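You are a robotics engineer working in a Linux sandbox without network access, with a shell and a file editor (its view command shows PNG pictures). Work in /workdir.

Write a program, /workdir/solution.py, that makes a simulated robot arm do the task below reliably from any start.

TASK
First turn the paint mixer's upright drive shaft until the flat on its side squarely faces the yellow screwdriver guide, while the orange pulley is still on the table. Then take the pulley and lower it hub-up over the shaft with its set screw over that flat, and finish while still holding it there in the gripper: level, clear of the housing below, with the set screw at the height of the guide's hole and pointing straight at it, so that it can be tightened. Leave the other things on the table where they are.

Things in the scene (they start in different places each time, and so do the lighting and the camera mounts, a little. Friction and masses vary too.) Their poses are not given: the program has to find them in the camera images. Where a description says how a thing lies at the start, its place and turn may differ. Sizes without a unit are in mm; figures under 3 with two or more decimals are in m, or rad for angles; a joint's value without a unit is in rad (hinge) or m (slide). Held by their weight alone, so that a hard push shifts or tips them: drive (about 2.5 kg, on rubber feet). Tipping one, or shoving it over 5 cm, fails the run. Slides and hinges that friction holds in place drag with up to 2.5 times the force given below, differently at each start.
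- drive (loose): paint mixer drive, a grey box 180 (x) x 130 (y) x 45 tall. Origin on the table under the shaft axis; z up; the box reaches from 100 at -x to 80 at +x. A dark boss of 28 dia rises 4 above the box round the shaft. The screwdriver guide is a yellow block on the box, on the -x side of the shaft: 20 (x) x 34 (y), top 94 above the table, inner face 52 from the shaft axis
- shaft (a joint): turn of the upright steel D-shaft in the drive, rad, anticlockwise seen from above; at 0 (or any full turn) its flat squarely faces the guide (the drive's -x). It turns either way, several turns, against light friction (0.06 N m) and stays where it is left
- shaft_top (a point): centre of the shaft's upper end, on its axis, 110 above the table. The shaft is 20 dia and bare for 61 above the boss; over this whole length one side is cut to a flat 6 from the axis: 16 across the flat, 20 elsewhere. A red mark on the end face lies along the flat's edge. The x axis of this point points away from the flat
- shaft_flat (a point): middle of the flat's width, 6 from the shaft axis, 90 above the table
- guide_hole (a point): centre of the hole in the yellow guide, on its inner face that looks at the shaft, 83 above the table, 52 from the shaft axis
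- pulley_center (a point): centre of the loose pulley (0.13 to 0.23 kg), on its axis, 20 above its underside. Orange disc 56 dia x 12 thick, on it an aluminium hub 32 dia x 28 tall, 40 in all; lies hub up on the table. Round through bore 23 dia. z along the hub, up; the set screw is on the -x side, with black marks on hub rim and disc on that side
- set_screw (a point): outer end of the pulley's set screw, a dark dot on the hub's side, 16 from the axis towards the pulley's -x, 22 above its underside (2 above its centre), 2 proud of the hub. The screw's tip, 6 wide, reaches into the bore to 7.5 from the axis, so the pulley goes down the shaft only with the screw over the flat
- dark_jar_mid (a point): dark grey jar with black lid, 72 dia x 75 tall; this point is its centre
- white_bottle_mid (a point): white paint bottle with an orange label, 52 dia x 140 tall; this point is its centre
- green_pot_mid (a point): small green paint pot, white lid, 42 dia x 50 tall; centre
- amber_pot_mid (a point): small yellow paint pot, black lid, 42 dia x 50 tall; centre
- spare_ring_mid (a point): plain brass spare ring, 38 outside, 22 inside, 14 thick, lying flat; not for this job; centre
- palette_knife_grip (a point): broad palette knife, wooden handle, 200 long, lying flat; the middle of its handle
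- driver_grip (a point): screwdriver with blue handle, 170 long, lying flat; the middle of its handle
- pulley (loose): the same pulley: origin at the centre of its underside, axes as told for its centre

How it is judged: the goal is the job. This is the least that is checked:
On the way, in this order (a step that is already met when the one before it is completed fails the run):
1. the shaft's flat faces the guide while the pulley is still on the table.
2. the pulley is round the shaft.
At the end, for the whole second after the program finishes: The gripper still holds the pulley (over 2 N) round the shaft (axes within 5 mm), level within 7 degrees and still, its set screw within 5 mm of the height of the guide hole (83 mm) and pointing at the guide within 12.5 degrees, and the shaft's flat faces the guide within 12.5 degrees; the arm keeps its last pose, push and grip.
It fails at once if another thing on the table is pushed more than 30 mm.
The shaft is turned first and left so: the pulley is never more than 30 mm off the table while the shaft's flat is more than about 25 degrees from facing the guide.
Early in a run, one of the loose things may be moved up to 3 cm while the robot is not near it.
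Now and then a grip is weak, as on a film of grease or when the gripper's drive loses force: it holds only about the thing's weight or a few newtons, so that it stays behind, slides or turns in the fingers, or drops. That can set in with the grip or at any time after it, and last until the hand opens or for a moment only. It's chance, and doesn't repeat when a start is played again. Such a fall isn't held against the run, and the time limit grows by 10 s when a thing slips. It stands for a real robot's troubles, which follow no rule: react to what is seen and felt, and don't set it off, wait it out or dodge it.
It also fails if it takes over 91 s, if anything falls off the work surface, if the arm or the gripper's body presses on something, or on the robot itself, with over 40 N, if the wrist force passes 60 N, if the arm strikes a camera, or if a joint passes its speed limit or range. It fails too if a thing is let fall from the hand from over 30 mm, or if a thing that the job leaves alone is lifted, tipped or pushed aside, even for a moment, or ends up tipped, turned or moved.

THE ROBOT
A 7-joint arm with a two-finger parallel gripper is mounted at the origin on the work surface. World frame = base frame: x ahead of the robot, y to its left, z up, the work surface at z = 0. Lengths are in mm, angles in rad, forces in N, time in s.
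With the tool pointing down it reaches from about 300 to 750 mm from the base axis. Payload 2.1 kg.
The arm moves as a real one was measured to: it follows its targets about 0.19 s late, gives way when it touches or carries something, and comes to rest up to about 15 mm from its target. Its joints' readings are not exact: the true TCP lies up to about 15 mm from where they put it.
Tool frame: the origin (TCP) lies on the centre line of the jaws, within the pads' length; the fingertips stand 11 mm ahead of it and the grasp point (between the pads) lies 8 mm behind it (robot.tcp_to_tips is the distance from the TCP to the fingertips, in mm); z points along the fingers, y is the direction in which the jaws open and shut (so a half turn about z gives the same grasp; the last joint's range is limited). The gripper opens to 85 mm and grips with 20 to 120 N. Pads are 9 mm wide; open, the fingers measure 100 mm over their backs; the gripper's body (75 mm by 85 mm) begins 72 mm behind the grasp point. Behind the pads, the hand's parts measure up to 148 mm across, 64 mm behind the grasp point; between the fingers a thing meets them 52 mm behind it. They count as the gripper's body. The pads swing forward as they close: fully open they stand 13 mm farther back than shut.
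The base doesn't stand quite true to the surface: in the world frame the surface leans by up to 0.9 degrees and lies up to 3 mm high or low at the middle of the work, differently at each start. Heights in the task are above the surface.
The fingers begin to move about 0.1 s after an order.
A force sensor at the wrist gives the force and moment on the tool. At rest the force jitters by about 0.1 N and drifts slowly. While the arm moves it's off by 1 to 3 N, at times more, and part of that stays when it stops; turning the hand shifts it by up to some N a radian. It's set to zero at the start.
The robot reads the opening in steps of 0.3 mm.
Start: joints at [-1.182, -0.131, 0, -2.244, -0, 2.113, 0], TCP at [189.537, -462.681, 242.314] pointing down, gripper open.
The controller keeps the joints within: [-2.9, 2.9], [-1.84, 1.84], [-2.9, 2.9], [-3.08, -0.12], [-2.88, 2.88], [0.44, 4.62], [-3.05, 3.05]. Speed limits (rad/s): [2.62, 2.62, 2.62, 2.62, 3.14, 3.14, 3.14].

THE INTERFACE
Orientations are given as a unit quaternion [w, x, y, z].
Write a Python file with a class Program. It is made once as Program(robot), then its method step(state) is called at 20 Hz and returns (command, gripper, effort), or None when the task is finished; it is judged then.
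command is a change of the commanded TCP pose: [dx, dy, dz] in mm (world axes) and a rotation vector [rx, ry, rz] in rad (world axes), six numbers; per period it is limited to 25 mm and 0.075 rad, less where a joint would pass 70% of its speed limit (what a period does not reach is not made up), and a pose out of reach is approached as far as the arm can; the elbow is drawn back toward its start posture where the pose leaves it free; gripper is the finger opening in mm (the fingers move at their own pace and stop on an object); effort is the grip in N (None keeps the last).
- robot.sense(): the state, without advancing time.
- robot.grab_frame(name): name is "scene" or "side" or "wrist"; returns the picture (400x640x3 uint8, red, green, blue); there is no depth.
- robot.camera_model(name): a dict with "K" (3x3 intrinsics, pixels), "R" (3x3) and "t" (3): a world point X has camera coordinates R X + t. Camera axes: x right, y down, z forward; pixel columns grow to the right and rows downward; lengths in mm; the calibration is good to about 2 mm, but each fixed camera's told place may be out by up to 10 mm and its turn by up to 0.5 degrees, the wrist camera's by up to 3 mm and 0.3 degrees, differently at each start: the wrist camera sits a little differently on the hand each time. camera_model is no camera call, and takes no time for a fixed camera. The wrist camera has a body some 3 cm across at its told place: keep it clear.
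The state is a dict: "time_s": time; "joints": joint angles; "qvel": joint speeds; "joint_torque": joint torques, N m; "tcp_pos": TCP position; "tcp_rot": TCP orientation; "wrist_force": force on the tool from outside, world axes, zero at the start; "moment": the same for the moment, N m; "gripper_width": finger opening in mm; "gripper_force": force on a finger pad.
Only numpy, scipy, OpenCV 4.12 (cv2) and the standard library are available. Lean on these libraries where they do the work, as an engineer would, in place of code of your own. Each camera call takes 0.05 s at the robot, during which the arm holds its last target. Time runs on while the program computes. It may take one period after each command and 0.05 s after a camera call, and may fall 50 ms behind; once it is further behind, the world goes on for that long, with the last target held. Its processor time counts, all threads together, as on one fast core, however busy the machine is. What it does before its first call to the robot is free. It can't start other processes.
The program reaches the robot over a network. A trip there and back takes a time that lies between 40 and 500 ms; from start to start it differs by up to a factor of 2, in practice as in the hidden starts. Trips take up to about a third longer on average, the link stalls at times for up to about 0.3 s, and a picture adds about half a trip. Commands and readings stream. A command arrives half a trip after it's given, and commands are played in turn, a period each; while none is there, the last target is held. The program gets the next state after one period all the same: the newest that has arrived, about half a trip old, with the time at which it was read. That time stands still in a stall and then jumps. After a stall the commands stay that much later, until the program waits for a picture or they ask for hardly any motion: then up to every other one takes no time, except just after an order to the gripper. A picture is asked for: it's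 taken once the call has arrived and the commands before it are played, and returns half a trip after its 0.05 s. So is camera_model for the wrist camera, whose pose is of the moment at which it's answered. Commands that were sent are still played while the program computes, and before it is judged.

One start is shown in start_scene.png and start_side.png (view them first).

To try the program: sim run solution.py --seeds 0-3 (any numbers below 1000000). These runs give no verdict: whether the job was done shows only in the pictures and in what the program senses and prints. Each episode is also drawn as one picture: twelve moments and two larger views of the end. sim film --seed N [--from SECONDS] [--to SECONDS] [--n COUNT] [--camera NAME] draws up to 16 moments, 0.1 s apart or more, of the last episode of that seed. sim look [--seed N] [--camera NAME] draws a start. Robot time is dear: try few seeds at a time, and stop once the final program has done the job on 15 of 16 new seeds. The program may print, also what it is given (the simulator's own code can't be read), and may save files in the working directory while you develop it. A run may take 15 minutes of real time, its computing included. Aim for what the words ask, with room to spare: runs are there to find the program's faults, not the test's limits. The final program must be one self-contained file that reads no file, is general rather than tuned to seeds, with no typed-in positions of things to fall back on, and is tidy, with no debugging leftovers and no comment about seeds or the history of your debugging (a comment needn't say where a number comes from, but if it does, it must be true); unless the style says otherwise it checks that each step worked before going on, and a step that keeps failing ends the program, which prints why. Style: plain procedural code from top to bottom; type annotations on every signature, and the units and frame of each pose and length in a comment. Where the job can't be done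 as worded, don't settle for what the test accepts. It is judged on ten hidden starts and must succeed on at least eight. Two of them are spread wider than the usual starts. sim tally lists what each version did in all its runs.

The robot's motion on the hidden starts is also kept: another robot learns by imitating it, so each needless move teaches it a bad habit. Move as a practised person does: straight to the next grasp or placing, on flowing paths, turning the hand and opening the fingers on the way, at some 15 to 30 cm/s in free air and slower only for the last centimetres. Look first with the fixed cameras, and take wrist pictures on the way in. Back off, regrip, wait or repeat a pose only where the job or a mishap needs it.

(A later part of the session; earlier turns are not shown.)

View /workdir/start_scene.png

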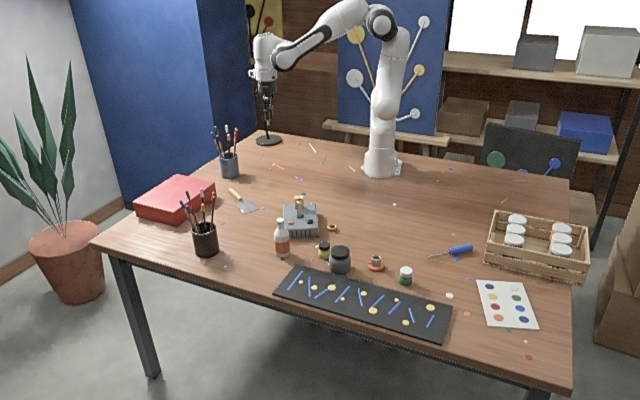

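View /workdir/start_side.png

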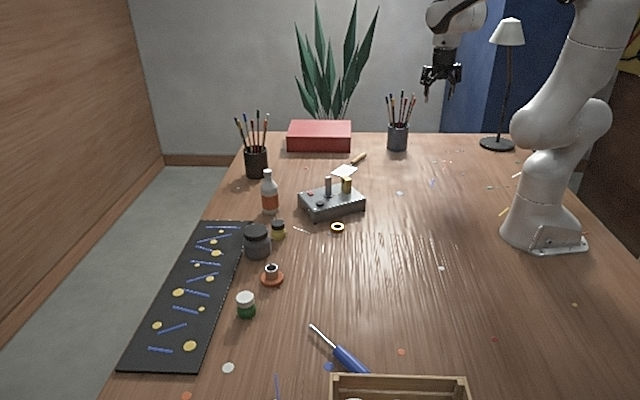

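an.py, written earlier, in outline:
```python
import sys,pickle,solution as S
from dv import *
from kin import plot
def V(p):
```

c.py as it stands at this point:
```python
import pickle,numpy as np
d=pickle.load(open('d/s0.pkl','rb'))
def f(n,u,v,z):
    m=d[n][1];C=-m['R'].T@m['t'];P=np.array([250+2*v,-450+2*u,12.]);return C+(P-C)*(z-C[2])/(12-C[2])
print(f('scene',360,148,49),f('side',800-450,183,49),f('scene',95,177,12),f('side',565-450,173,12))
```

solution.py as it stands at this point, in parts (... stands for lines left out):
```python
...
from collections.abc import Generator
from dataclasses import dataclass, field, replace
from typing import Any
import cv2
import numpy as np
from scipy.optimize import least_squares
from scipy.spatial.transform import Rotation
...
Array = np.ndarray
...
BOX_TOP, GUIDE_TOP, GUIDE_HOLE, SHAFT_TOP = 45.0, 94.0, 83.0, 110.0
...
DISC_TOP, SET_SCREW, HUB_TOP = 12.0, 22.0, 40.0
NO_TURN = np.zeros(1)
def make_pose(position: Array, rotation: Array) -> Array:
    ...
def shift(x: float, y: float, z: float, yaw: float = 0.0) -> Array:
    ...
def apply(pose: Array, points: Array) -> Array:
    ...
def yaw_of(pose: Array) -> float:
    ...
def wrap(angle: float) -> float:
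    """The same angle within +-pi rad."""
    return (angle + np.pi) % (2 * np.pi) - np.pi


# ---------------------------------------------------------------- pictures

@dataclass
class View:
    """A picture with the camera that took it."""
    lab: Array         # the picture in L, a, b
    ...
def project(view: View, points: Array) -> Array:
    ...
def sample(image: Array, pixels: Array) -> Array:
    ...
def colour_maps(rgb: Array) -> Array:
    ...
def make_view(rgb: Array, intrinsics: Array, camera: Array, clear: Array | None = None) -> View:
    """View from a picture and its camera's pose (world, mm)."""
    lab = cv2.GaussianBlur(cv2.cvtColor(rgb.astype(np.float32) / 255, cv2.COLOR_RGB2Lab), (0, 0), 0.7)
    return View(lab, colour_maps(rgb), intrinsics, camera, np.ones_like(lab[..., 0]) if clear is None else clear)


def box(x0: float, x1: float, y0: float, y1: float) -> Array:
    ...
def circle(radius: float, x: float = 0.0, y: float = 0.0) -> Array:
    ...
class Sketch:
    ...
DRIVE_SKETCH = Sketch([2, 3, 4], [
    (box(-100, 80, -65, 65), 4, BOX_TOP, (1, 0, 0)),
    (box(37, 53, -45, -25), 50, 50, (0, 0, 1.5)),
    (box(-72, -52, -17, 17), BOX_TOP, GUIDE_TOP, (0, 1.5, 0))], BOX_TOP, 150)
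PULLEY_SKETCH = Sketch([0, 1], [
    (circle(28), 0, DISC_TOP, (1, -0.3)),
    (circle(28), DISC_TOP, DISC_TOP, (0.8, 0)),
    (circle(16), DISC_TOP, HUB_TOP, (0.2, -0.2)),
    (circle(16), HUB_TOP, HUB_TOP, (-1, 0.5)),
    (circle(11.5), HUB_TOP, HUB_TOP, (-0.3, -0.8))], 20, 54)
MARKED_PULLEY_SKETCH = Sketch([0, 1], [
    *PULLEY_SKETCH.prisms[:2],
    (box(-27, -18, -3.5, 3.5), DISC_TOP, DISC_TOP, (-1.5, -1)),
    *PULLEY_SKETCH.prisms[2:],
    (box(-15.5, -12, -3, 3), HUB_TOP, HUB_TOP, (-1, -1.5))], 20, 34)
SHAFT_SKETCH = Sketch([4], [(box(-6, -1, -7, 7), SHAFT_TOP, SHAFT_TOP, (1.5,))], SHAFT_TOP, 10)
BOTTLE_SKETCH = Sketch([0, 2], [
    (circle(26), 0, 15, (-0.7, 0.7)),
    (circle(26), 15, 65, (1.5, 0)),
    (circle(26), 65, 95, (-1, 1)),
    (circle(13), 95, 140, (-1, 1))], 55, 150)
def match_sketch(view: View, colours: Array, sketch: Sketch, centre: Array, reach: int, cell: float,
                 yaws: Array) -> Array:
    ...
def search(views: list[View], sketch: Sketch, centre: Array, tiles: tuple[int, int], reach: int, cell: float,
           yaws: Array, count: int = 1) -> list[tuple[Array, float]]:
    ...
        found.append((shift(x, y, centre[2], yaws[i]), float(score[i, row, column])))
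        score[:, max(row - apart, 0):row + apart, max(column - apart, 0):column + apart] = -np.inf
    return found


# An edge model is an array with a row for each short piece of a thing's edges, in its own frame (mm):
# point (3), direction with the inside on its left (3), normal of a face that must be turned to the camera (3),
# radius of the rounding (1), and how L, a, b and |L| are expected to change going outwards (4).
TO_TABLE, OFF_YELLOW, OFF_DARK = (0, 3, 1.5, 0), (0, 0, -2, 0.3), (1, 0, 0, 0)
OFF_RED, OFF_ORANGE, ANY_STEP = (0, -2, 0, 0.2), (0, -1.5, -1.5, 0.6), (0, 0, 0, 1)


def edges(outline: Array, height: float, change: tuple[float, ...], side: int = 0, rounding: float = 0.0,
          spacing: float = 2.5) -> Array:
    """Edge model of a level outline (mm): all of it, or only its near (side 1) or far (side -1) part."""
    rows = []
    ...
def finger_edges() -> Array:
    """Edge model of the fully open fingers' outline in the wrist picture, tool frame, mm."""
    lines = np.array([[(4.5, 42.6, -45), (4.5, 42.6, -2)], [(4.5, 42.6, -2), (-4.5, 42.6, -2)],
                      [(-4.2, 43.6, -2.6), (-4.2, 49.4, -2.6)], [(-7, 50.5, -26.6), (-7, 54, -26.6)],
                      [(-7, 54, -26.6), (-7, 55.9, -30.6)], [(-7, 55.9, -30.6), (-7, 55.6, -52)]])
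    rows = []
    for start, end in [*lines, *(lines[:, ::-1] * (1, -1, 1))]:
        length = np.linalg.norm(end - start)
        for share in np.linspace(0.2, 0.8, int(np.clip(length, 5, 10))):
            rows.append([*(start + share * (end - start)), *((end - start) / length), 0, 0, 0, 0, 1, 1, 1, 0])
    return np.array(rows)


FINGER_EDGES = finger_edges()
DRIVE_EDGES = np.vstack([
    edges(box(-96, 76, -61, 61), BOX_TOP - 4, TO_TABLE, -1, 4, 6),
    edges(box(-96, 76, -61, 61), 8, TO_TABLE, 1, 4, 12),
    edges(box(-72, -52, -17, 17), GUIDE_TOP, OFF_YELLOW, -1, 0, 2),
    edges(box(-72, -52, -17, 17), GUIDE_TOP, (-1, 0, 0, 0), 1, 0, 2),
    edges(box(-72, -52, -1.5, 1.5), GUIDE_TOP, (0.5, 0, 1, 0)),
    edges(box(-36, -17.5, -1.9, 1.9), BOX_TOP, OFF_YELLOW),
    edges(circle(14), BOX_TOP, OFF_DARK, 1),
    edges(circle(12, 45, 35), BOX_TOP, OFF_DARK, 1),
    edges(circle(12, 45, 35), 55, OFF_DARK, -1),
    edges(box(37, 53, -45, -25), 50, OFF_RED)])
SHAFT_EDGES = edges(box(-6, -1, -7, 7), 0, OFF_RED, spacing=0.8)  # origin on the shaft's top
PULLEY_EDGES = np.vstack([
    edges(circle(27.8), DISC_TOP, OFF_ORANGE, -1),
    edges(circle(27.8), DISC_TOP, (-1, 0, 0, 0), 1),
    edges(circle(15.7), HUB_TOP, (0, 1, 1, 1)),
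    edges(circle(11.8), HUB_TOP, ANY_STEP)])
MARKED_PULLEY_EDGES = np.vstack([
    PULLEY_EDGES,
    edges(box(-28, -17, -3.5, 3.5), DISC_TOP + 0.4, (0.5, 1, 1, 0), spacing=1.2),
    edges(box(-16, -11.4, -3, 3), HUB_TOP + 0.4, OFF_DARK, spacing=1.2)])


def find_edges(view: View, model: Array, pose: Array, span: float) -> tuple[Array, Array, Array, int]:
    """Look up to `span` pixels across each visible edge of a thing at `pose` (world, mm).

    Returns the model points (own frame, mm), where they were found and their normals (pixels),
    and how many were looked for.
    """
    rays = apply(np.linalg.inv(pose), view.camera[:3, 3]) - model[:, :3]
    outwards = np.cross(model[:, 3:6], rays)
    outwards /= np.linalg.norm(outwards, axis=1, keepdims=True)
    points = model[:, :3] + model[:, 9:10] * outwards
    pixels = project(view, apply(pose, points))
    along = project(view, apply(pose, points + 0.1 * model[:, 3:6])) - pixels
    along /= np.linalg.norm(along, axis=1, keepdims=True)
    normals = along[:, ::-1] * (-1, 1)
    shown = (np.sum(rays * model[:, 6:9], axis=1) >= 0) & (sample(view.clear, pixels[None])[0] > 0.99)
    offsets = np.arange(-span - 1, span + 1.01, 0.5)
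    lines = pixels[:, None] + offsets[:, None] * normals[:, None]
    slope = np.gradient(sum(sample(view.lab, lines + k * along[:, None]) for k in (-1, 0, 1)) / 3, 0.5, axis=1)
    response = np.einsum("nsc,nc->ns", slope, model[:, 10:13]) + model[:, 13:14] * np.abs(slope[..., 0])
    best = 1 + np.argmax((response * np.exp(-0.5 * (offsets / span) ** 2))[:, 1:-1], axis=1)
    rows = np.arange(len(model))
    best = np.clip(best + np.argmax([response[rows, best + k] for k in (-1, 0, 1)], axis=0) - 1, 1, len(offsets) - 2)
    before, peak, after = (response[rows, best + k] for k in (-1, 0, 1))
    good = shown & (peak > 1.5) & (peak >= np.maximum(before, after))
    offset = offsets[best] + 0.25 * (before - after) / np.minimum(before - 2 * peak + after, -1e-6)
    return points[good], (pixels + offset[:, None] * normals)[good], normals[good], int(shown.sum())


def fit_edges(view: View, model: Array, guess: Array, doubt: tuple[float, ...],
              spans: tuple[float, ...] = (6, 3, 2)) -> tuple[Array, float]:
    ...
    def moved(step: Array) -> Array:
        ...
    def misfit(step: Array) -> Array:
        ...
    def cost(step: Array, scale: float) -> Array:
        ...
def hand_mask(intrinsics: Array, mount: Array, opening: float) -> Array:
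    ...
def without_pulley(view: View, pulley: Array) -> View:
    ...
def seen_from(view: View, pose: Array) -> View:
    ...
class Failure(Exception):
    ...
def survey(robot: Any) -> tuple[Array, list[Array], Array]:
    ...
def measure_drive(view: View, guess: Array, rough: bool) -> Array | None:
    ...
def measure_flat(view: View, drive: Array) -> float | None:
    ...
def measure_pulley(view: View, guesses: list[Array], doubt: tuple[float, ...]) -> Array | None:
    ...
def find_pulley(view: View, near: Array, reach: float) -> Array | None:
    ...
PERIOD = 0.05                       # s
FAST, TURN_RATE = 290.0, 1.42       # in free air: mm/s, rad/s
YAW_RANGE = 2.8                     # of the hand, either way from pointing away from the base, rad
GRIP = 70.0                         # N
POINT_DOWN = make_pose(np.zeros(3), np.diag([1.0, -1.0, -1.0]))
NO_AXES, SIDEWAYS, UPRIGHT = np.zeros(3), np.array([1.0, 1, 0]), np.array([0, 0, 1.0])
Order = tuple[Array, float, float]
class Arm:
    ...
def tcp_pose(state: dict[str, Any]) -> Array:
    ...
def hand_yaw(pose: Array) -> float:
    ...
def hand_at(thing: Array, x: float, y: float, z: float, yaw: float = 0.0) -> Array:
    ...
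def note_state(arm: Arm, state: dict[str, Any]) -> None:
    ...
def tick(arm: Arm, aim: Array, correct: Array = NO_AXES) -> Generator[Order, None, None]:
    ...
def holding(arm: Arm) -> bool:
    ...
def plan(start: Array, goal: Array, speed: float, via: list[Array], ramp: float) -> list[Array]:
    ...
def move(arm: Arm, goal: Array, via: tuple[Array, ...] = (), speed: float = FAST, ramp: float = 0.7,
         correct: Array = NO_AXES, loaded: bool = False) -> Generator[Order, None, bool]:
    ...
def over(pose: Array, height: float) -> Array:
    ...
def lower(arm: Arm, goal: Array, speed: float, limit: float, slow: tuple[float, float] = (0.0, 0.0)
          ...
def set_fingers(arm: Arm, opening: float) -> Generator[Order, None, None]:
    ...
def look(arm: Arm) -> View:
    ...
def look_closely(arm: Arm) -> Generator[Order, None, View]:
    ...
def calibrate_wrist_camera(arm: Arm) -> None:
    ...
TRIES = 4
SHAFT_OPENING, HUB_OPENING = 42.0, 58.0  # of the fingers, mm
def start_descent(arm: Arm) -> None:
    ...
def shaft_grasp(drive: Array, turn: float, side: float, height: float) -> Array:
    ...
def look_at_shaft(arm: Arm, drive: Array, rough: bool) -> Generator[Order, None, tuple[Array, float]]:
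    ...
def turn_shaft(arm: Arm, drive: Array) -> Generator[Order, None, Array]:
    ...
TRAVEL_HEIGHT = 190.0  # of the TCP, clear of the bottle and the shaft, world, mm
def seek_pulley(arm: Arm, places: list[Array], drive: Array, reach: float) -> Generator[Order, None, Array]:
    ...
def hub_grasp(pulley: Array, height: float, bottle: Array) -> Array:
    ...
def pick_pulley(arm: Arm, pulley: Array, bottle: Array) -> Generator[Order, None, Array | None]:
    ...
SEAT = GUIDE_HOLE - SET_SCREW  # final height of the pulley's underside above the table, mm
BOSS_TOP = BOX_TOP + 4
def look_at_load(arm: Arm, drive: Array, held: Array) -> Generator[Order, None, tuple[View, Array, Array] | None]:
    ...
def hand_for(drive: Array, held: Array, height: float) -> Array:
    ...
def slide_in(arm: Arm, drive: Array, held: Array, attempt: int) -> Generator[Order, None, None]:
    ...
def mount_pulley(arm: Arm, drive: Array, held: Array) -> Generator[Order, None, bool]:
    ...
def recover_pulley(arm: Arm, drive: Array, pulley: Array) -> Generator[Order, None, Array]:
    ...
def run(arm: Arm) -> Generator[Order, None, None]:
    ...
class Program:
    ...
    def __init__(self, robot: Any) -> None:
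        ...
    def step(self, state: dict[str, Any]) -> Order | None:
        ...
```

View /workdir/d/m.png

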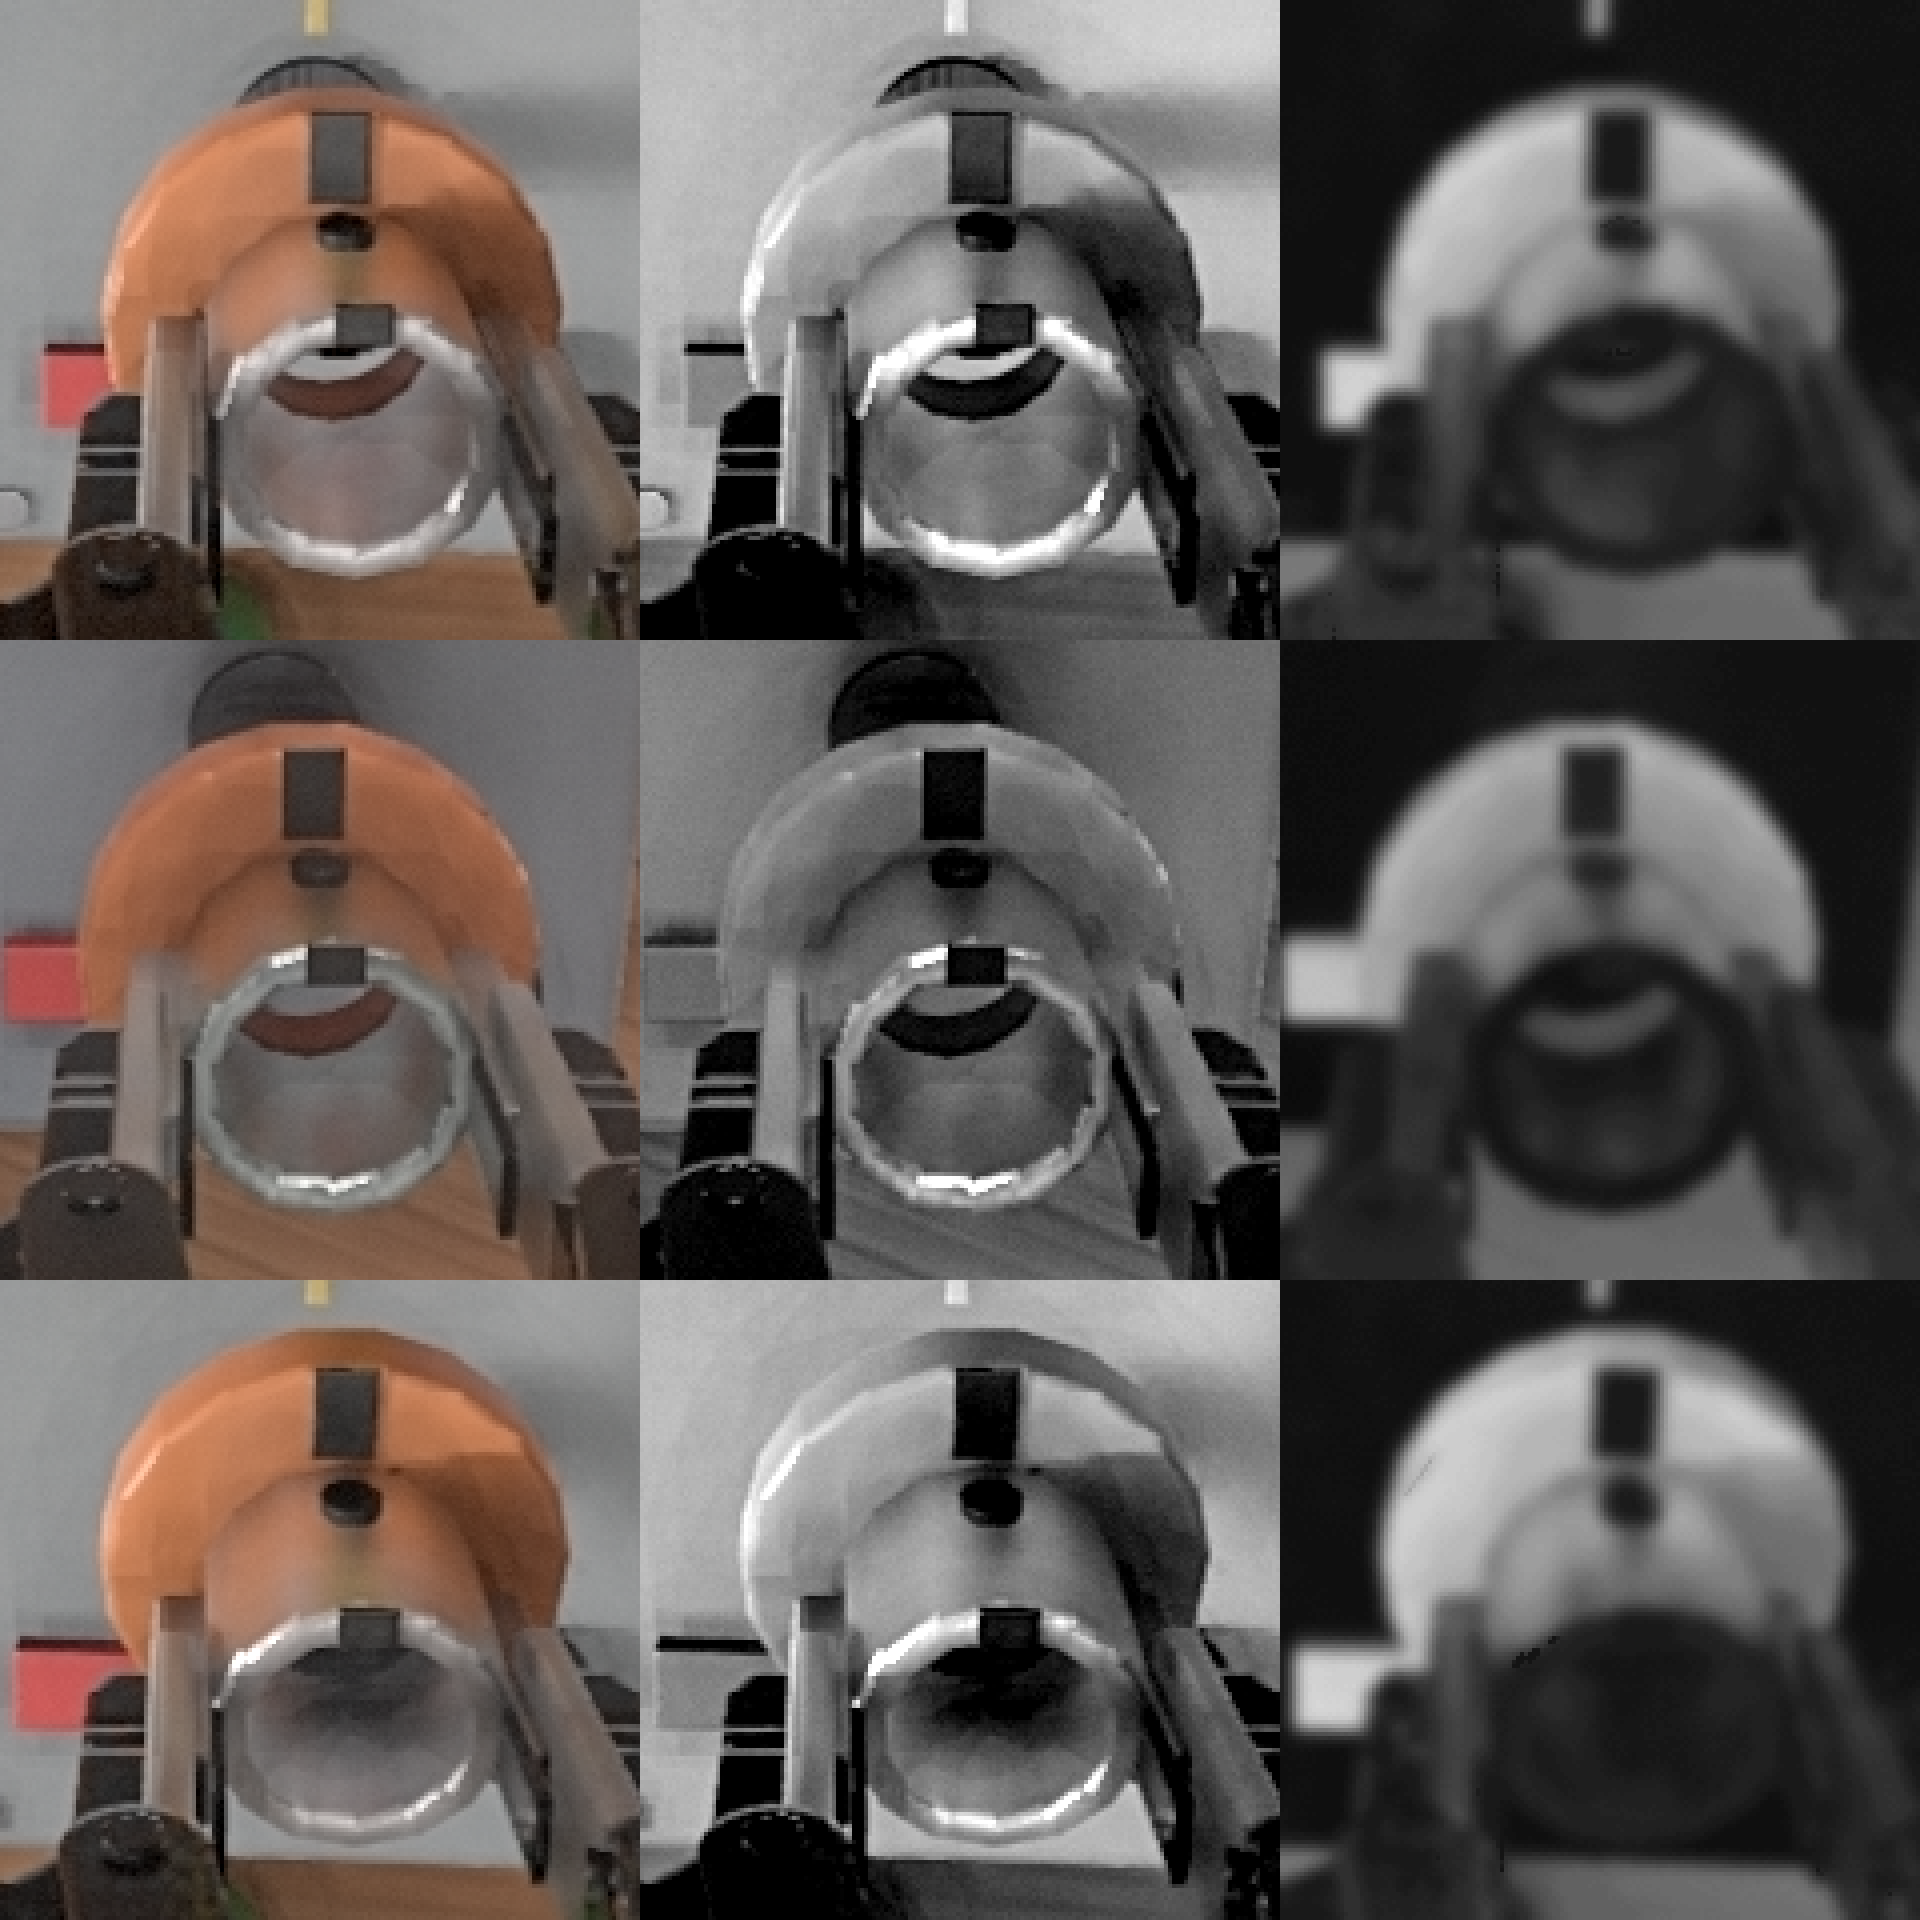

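```bash
cd /workdir; python3 - <<'E'
s=open('vis.py').read()
s=s.replace("    lab: Array         # the picture in L, a, b","    tones: Array       # the picture as lightness, red-green and yellow-blue")
s=s.replace('''    lab = cv2.GaussianBlur(cv2.cvtColor(rgb.astype(np.float32) / 255, cv2.COLOR_RGB2Lab), (0, 0), 0.7)
    return View(lab, colour_maps(rgb), intrinsics, camera, np.ones_like(lab[..., 0]) if clear is None else clear)''','''    mix = np.array([[0.12, 0.23, 0.04], [0.38, -0.38, 0], [0.1, 0.3, -0.4]])
    tones = cv2.GaussianBlur(cv2.transform(rgb.astype(np.float32), mix), (0, 0), 0.7)
    return View(tones, colour_maps(rgb), intrinsics, camera, np.ones_like(tones[..., 0]) if clear is None else clear)''')
s=s.replace("view.lab","view.tones").replace("how L, a, b and |L| are expected to change going outwards (4)","the weights of the steps, going outwards, in the three tones and |lightness| (4)")
a=s.index("PULLEY_EDGES =");b=s.index("def find_edges")
s=s[:a]+'''PULLEY_EDGES = np.vstack([
    edges(circle(27.8), DISC_TOP, OFF_ORANGE, -1),
    edges(circle(27.8), 0.5, OFF_ORANGE, 1),
    edges(circle(15.7), HUB_TOP, (0, 1.5, 1.5, 0.5)),
    edges(circle(11.8), HUB_TOP, ANY_STEP)])
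MARKED_PULLEY_EDGES = np.vstack([
    PULLEY_EDGES,
    edges(box(-28, -17, -3.5, 3.5), DISC_TOP + 0.4, (0.5, 1, 1, 0), spacing=1.2),
    edges(box(-16, -11.4, -3, 3), HUB_TOP + 0.4, OFF_DARK, spacing=1.2)])


'''+s[b:]
s=s.replace("(0, -1.5, -1.5, 0.6)","(0, -1.5, -1.5, 0.3)")
open('vis.py','w').write(s)
E
cat vis.py mot.py > solution.py
cat > b.py <<'E'
from an import *
I=[]
for f,ids in(('k0',(8,9,10,12)),('k1',(9,10,11,12))):
    L=pickle.load(open(f'd/{f}.pkl','rb'))
    for i in ids:
        P=L['pics'][i];v=V(P);tcp=P['cam']@np.linalg.inv(P['mount']);best=[]
        for pitch in(0,-.17,.17):
          for x,z in((0,0),(-4,0),(0,-5)):
            g=tcp@S.make_pose(np.array([x,0,0]),Rotation.from_euler('y',pitch).as_matrix())@S.shift(0,0,28+z)@S.POINT_DOWN
            p,q=S.fit_edges(v,S.MARKED_PULLEY_EDGES,g,(4,1.5,5,.015,.1,.1),(9,5,3,2));best.append((q,p))
        q,p=max(best,key=lambda a:a[0]);D=[a[3] for a in L['fits'] if a[1][0]=='D' and a[0]<=i][-1];D=S.measure_drive(S.without_pulley(v,p),D,False)
        print(f,i,show(S.POINT_DOWN@np.linalg.inv(tcp)@p),show(np.linalg.inv(D)@p),np.array([b[0] for b in best]))
        I.append(draw(v,S.MARKED_PULLEY_EDGES,p,S.project(v,S.apply(p,np.array([0,0,20]))),75))
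    for i,n,g,p,q,c in L['fits']:
        if n[0]=='M' and i<ids[0]:
            v=V(L['pics'][i]);p2,q2=S.fit_edges(v,S.MARKED_PULLEY_EDGES,p,(8,8,12,.01,.01,.1),(5,3,2));print(show(p),q,show(p2),q2);I.append(draw(v,S.MARKED_PULLEY_EDGES,p2,S.project(v,S.apply(p,np.array([0,0,20]))),60))
tile(I,4)
E
python3 b.py
```

View /workdir/d/m.png

```text
k0 8 [  1.47  -0.11 -28.75  -0.4   -1.84  -0.91] [ -9.57  -5.75 134.31  -1.15   0.08  -0.73] [0.81 0.78 0.8  0.8  0.78 0.48 0.8  0.79 0.78]
k0 9 [  1.33  -0.11 -28.36  -0.24  -1.83  -0.94] [  2.1   -2.17 110.62  -1.2    0.46   0.02] [0.75 0.76 0.76 0.76 0.76 0.48 0.76 0.74 0.76]
k0 10 [ -6.35  -0.08 -27.2   -0.59   9.91  -0.93] [ 0.22 -0.35 88.83 -1.14 11.45 -0.17] [0.67 0.49 0.47 0.64 0.79 0.61 0.41 0.45 0.44]
k0 12 [ -6.18  -0.09 -27.35  -0.64   9.73  -0.91] [ 0.09 -0.32 89.2  -1.89 10.42  0.4 ] [0.7  0.5  0.47 0.7  0.75 0.61 0.45 0.42 0.49]
[ 599.3  -279.71   -0.92    0.22   -0.14 -111.99] 0.8157894736842105 [ 599.33 -280.48   -2.44    0.31   -0.28 -111.64] 0.8263157894736842
[ 598.49 -273.87    0.45    0.45   -0.06 -112.14] 0.7263157894736842 [ 598.5  -274.27   -0.27    0.53   -0.26 -112.01] 0.7473684210526316
k1 9 [  1.28  -0.1  -29.57  -0.3   -0.37  -0.37] [ -6.01   1.56 133.31   2.32   0.71  -0.07] [0.81 0.8  0.8  0.81 0.81 0.81 0.78 0.73 0.8 ]
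k1 10 [  1.27  -0.02 -29.88  -0.59  -0.01   0.03] [  4.77  -0.53 108.31   0.71  -2.76   1.15] [0.78 0.76 0.76 0.76 0.78 0.45 0.76 0.69 0.76]
k1 11 [  1.04   0.18 -28.42  -0.37  -0.63   0.89] [  1.06   2.16  89.67   2.74  -5.35 103.22] [0.82 0.82 0.82 0.83 0.83 0.5  0.82 0.56 0.81]
k1 12 [  0.88   0.12 -28.    -0.42  -0.66   0.97] [ -0.57   1.9   89.46   4.    -1.11 109.77] [0.81 0.81 0.82 0.81 0.82 0.45 0.8  0.59 0.8 ]
[ 634.61 -190.76   -3.05   -0.57    0.12   -1.25] 0.8052631578947368 [ 634.73 -191.33   -3.81   -0.88    0.02   -1.61] 0.7526315789473684
[ 632.97 -182.23   -1.53   -1.64    0.43   -2.54] 0.7 [ 633.73 -182.04   -2.9    -1.74    0.15   -2.22] 0.8315789473684211
```

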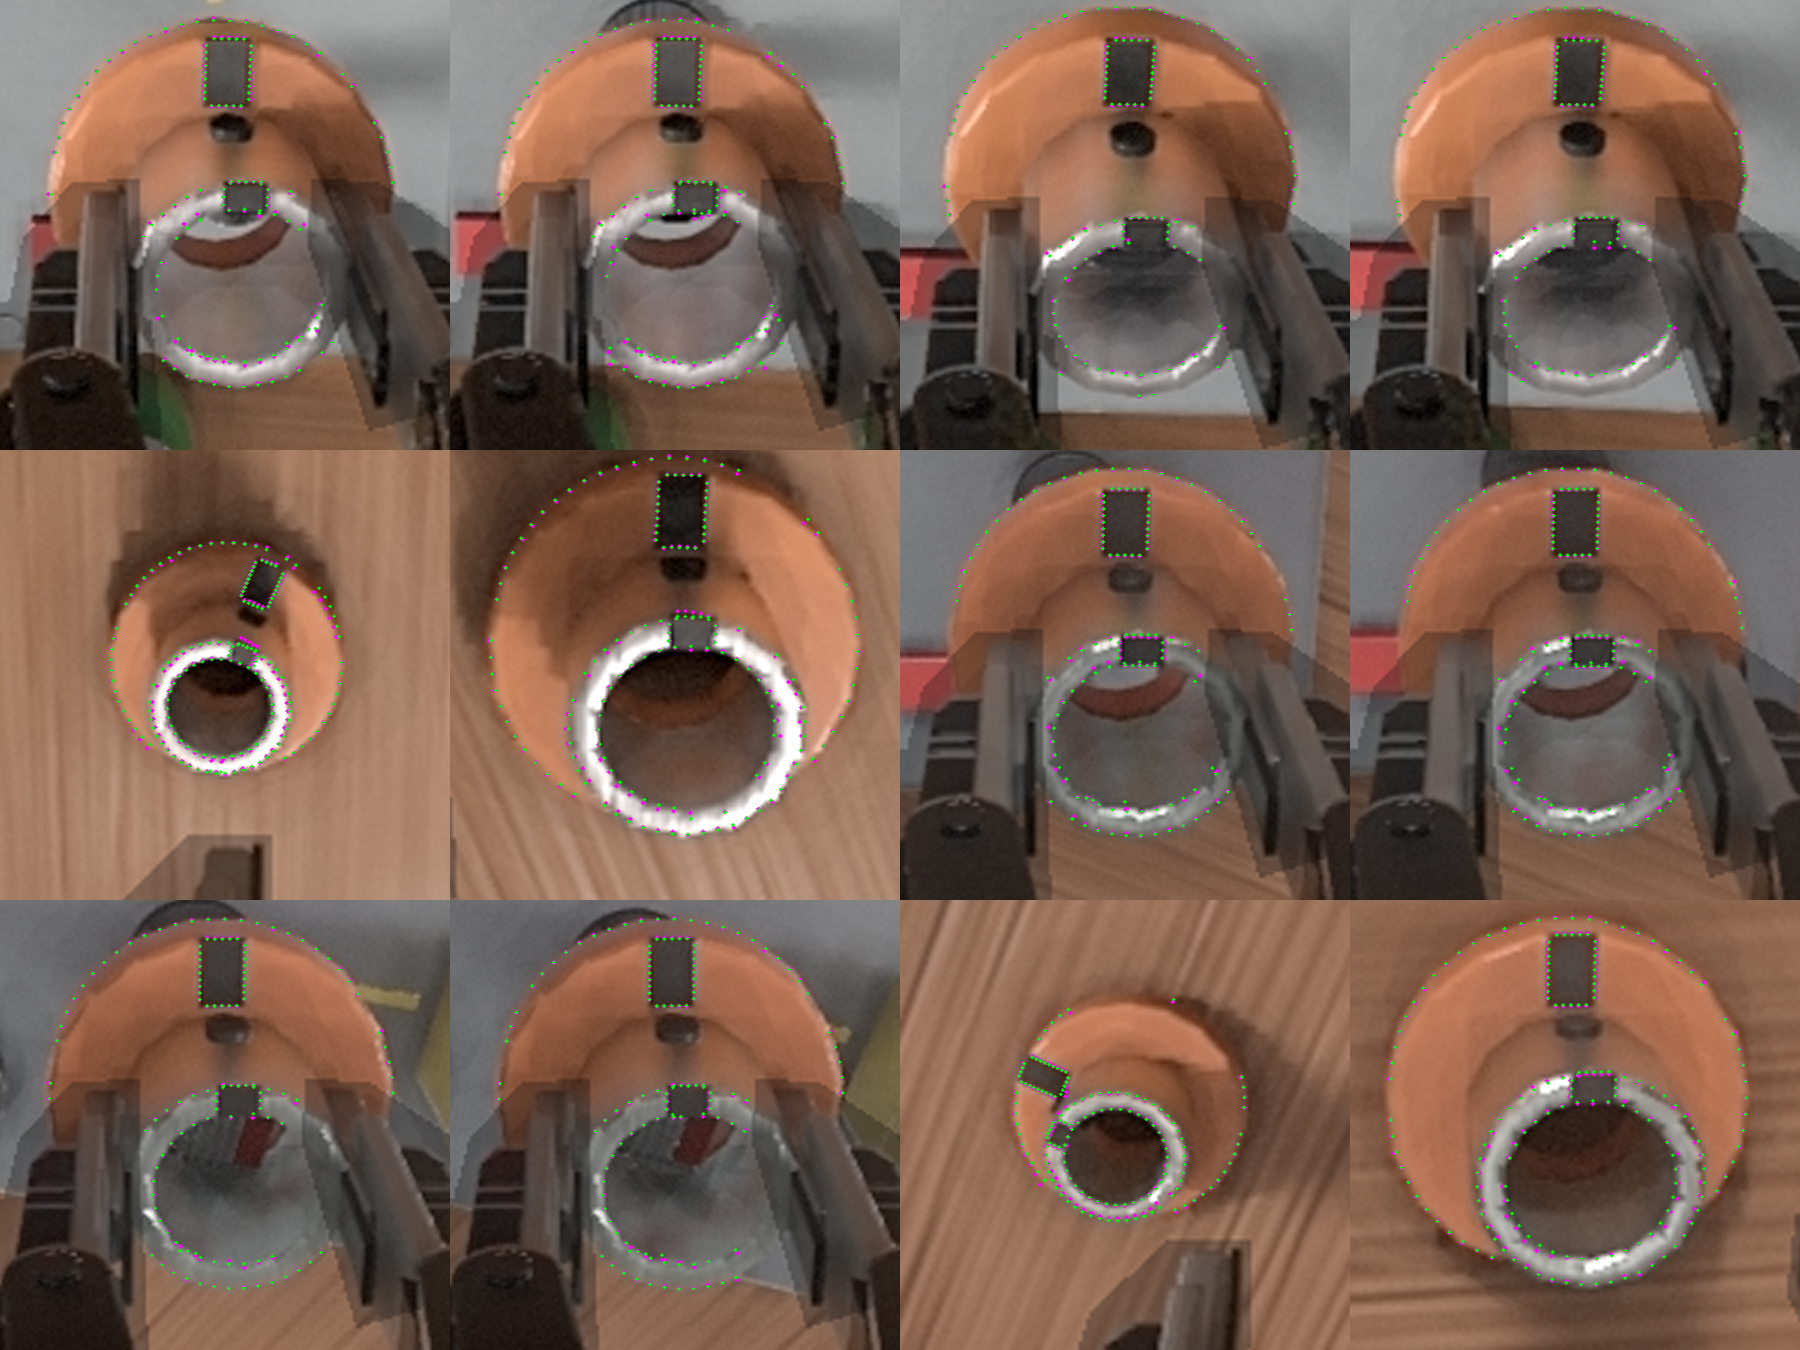

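```bash
cd /workdir; cat > c.py <<'E'
from an import *
from scipy.optimize import least_squares
F=[]
for f in sys.argv[1:]:
    L=pickle.load(open(f'd/{f}.pkl','rb'));last=None
    for i,n,g,p,q,c in L['fits'][:26]:
        if n[0]=='M':last=(i,p)
        if n[0]=='D' and q>.6:
            v=V(L['pics'][i]);v=S.without_pulley(v,last[1]) if last and last[0]==i else v
            p2=S.measure_drive(v,p,False);F.append((v,p2));print(f,i,(np.linalg.inv(p)@p2@(0,0,110,1))[:3],(p2@(0,0,110,1))[:3])
E=S.DRIVE_EDGES;R={}
for v,p in F:
    P,U,N,_=S.find_edges(v,E,p,2);r=((U-S.project(v,S.apply(p,P)))*N).sum(1)
    for a,b in zip(P,r):
        e=E[np.argmin(np.linalg.norm(E[:,:3]-a,axis=1))];R.setdefault((e[2],tuple(e[10:14].tolist()),round(e[0]/40) if abs(e[1])<60 and e[0]>-95 and e[0]<70 else 9,int(np.round(np.arctan2(-e[3],e[4])/np.pi*2))%4),[]).append(b)
for k in sorted(R):print(*k,len(R[k]),np.median(R[k]).round(2),np.std(R[k]).round(2))
E
python3 c.py k0 k1
```

```text
k0 3 [  0.3    0.59 107.89] [631.14 286.74 111.66]
k0 4 [ -0.04   0.27 109.44] [629.26 288.18 116.31]
k0 5 [ -0.12  -0.15 109.87] [627.38 286.23 117.97]
k0 8 [  0.13   0.2  108.53] [630.27 286.42 116.  ]
k0 9 [  0.05   0.07 108.94] [629.48 287.26 116.11]
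k0 10 [ -0.06   0.2  109.19] [628.59 287.54 116.35]
k0 11 [  0.01   0.27 109.18] [628.64 287.89 116.43]
k1 3 [  0.07   0.27 109.05] [584.41 266.02 108.48]
k1 5 [ -0.12  -0.17 109.06] [574.94 246.66 110.45]
k1 6 [ -0.1   -0.23 109.72] [571.93 247.55 111.86]
k1 9 [  0.12   0.16 109.12] [573.91 248.82 109.88]
k1 10 [  0.06   0.05 109.38] [573.45 249.47 110.32]
k1 11 [ -0.48   0.35 109.58] [569.97 249.23 111.2 ]
8.0 (0.0, 3.0, 1.5, 0.0) 9 1 4 0.09 0.28
8.0 (0.0, 3.0, 1.5, 0.0) 9 2 9 -0.51 0.14
8.0 (0.0, 3.0, 1.5, 0.0) 9 3 14 -0.03 0.26
41.0 (0.0, 3.0, 1.5, 0.0) 9 0 125 -0.3 0.38
41.0 (0.0, 3.0, 1.5, 0.0) 9 1 252 -0.17 0.22
41.0 (0.0, 3.0, 1.5, 0.0) 9 2 215 -0.0 0.35
41.0 (0.0, 3.0, 1.5, 0.0) 9 3 267 -0.12 0.19
45.0 (0.0, 0.0, -2.0, 0.3) -1 1 67 -0.17 0.37
45.0 (0.0, 0.0, -2.0, 0.3) -1 3 72 -0.29 0.34
45.0 (0.0, 0.0, -2.0, 0.3) 0 0 11 -0.25 0.3
45.0 (0.0, 0.0, -2.0, 0.3) 0 1 11 -0.2 0.32
45.0 (0.0, 0.0, -2.0, 0.3) 0 3 12 -0.21 0.32
45.0 (1.0, 0.0, 0.0, 0.0) 0 0 6 0.81 0.27
45.0 (1.0, 0.0, 0.0, 0.0) 0 1 32 -0.06 0.33
45.0 (1.0, 0.0, 0.0, 0.0) 0 2 65 -0.27 0.39
45.0 (1.0, 0.0, 0.0, 0.0) 0 3 28 -0.04 0.24
45.0 (1.0, 0.0, 0.0, 0.0) 1 0 5 0.07 0.3
45.0 (1.0, 0.0, 0.0, 0.0) 1 1 17 -0.38 0.63
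45.0 (1.0, 0.0, 0.0, 0.0) 1 2 60 -1.2 0.61
45.0 (1.0, 0.0, 0.0, 0.0) 1 3 33 -0.93 0.4
50.0 (0.0, -2.0, 0.0, 0.2) 1 0 48 -0.31 0.26
50.0 (0.0, -2.0, 0.0, 0.2) 1 1 29 -0.22 0.16
50.0 (0.0, -2.0, 0.0, 0.2) 1 2 36 -0.16 0.24
50.0 (0.0, -2.0, 0.0, 0.2) 1 3 59 0.42 0.25
55.0 (1.0, 0.0, 0.0, 0.0) 1 0 63 0.39 0.48
55.0 (1.0, 0.0, 0.0, 0.0) 1 1 39 0.29 0.67
55.0 (1.0, 0.0, 0.0, 0.0) 1 2 9 -1.38 0.59
55.0 (1.0, 0.0, 0.0, 0.0) 1 3 21 -0.41 0.68
94.0 (0.0, 0.0, -2.0, 0.3) -2 1 72 0.37 0.17
94.0 (0.0, 0.0, -2.0, 0.3) -2 2 212 0.39 0.41
94.0 (0.0, 0.0, -2.0, 0.3) -2 3 66 0.88 0.41
94.0 (0.0, 0.0, -2.0, 0.3) -1 0 223 0.22 0.34
94.0 (0.0, 0.0, -2.0, 0.3) -1 1 47 0.3 0.19
94.0 (0.0, 0.0, -2.0, 0.3) -1 3 36 0.82 0.55
94.0 (0.5, 0.0, 1.0, 0.0) -2 1 65 -0.24 0.19
94.0 (0.5, 0.0, 1.0, 0.0) -2 3 63 -0.29 0.27
94.0 (0.5, 0.0, 1.0, 0.0) -1 1 39 -0.29 0.19
94.0 (0.5, 0.0, 1.0, 0.0) -1 3 39 -0.38 0.3
```

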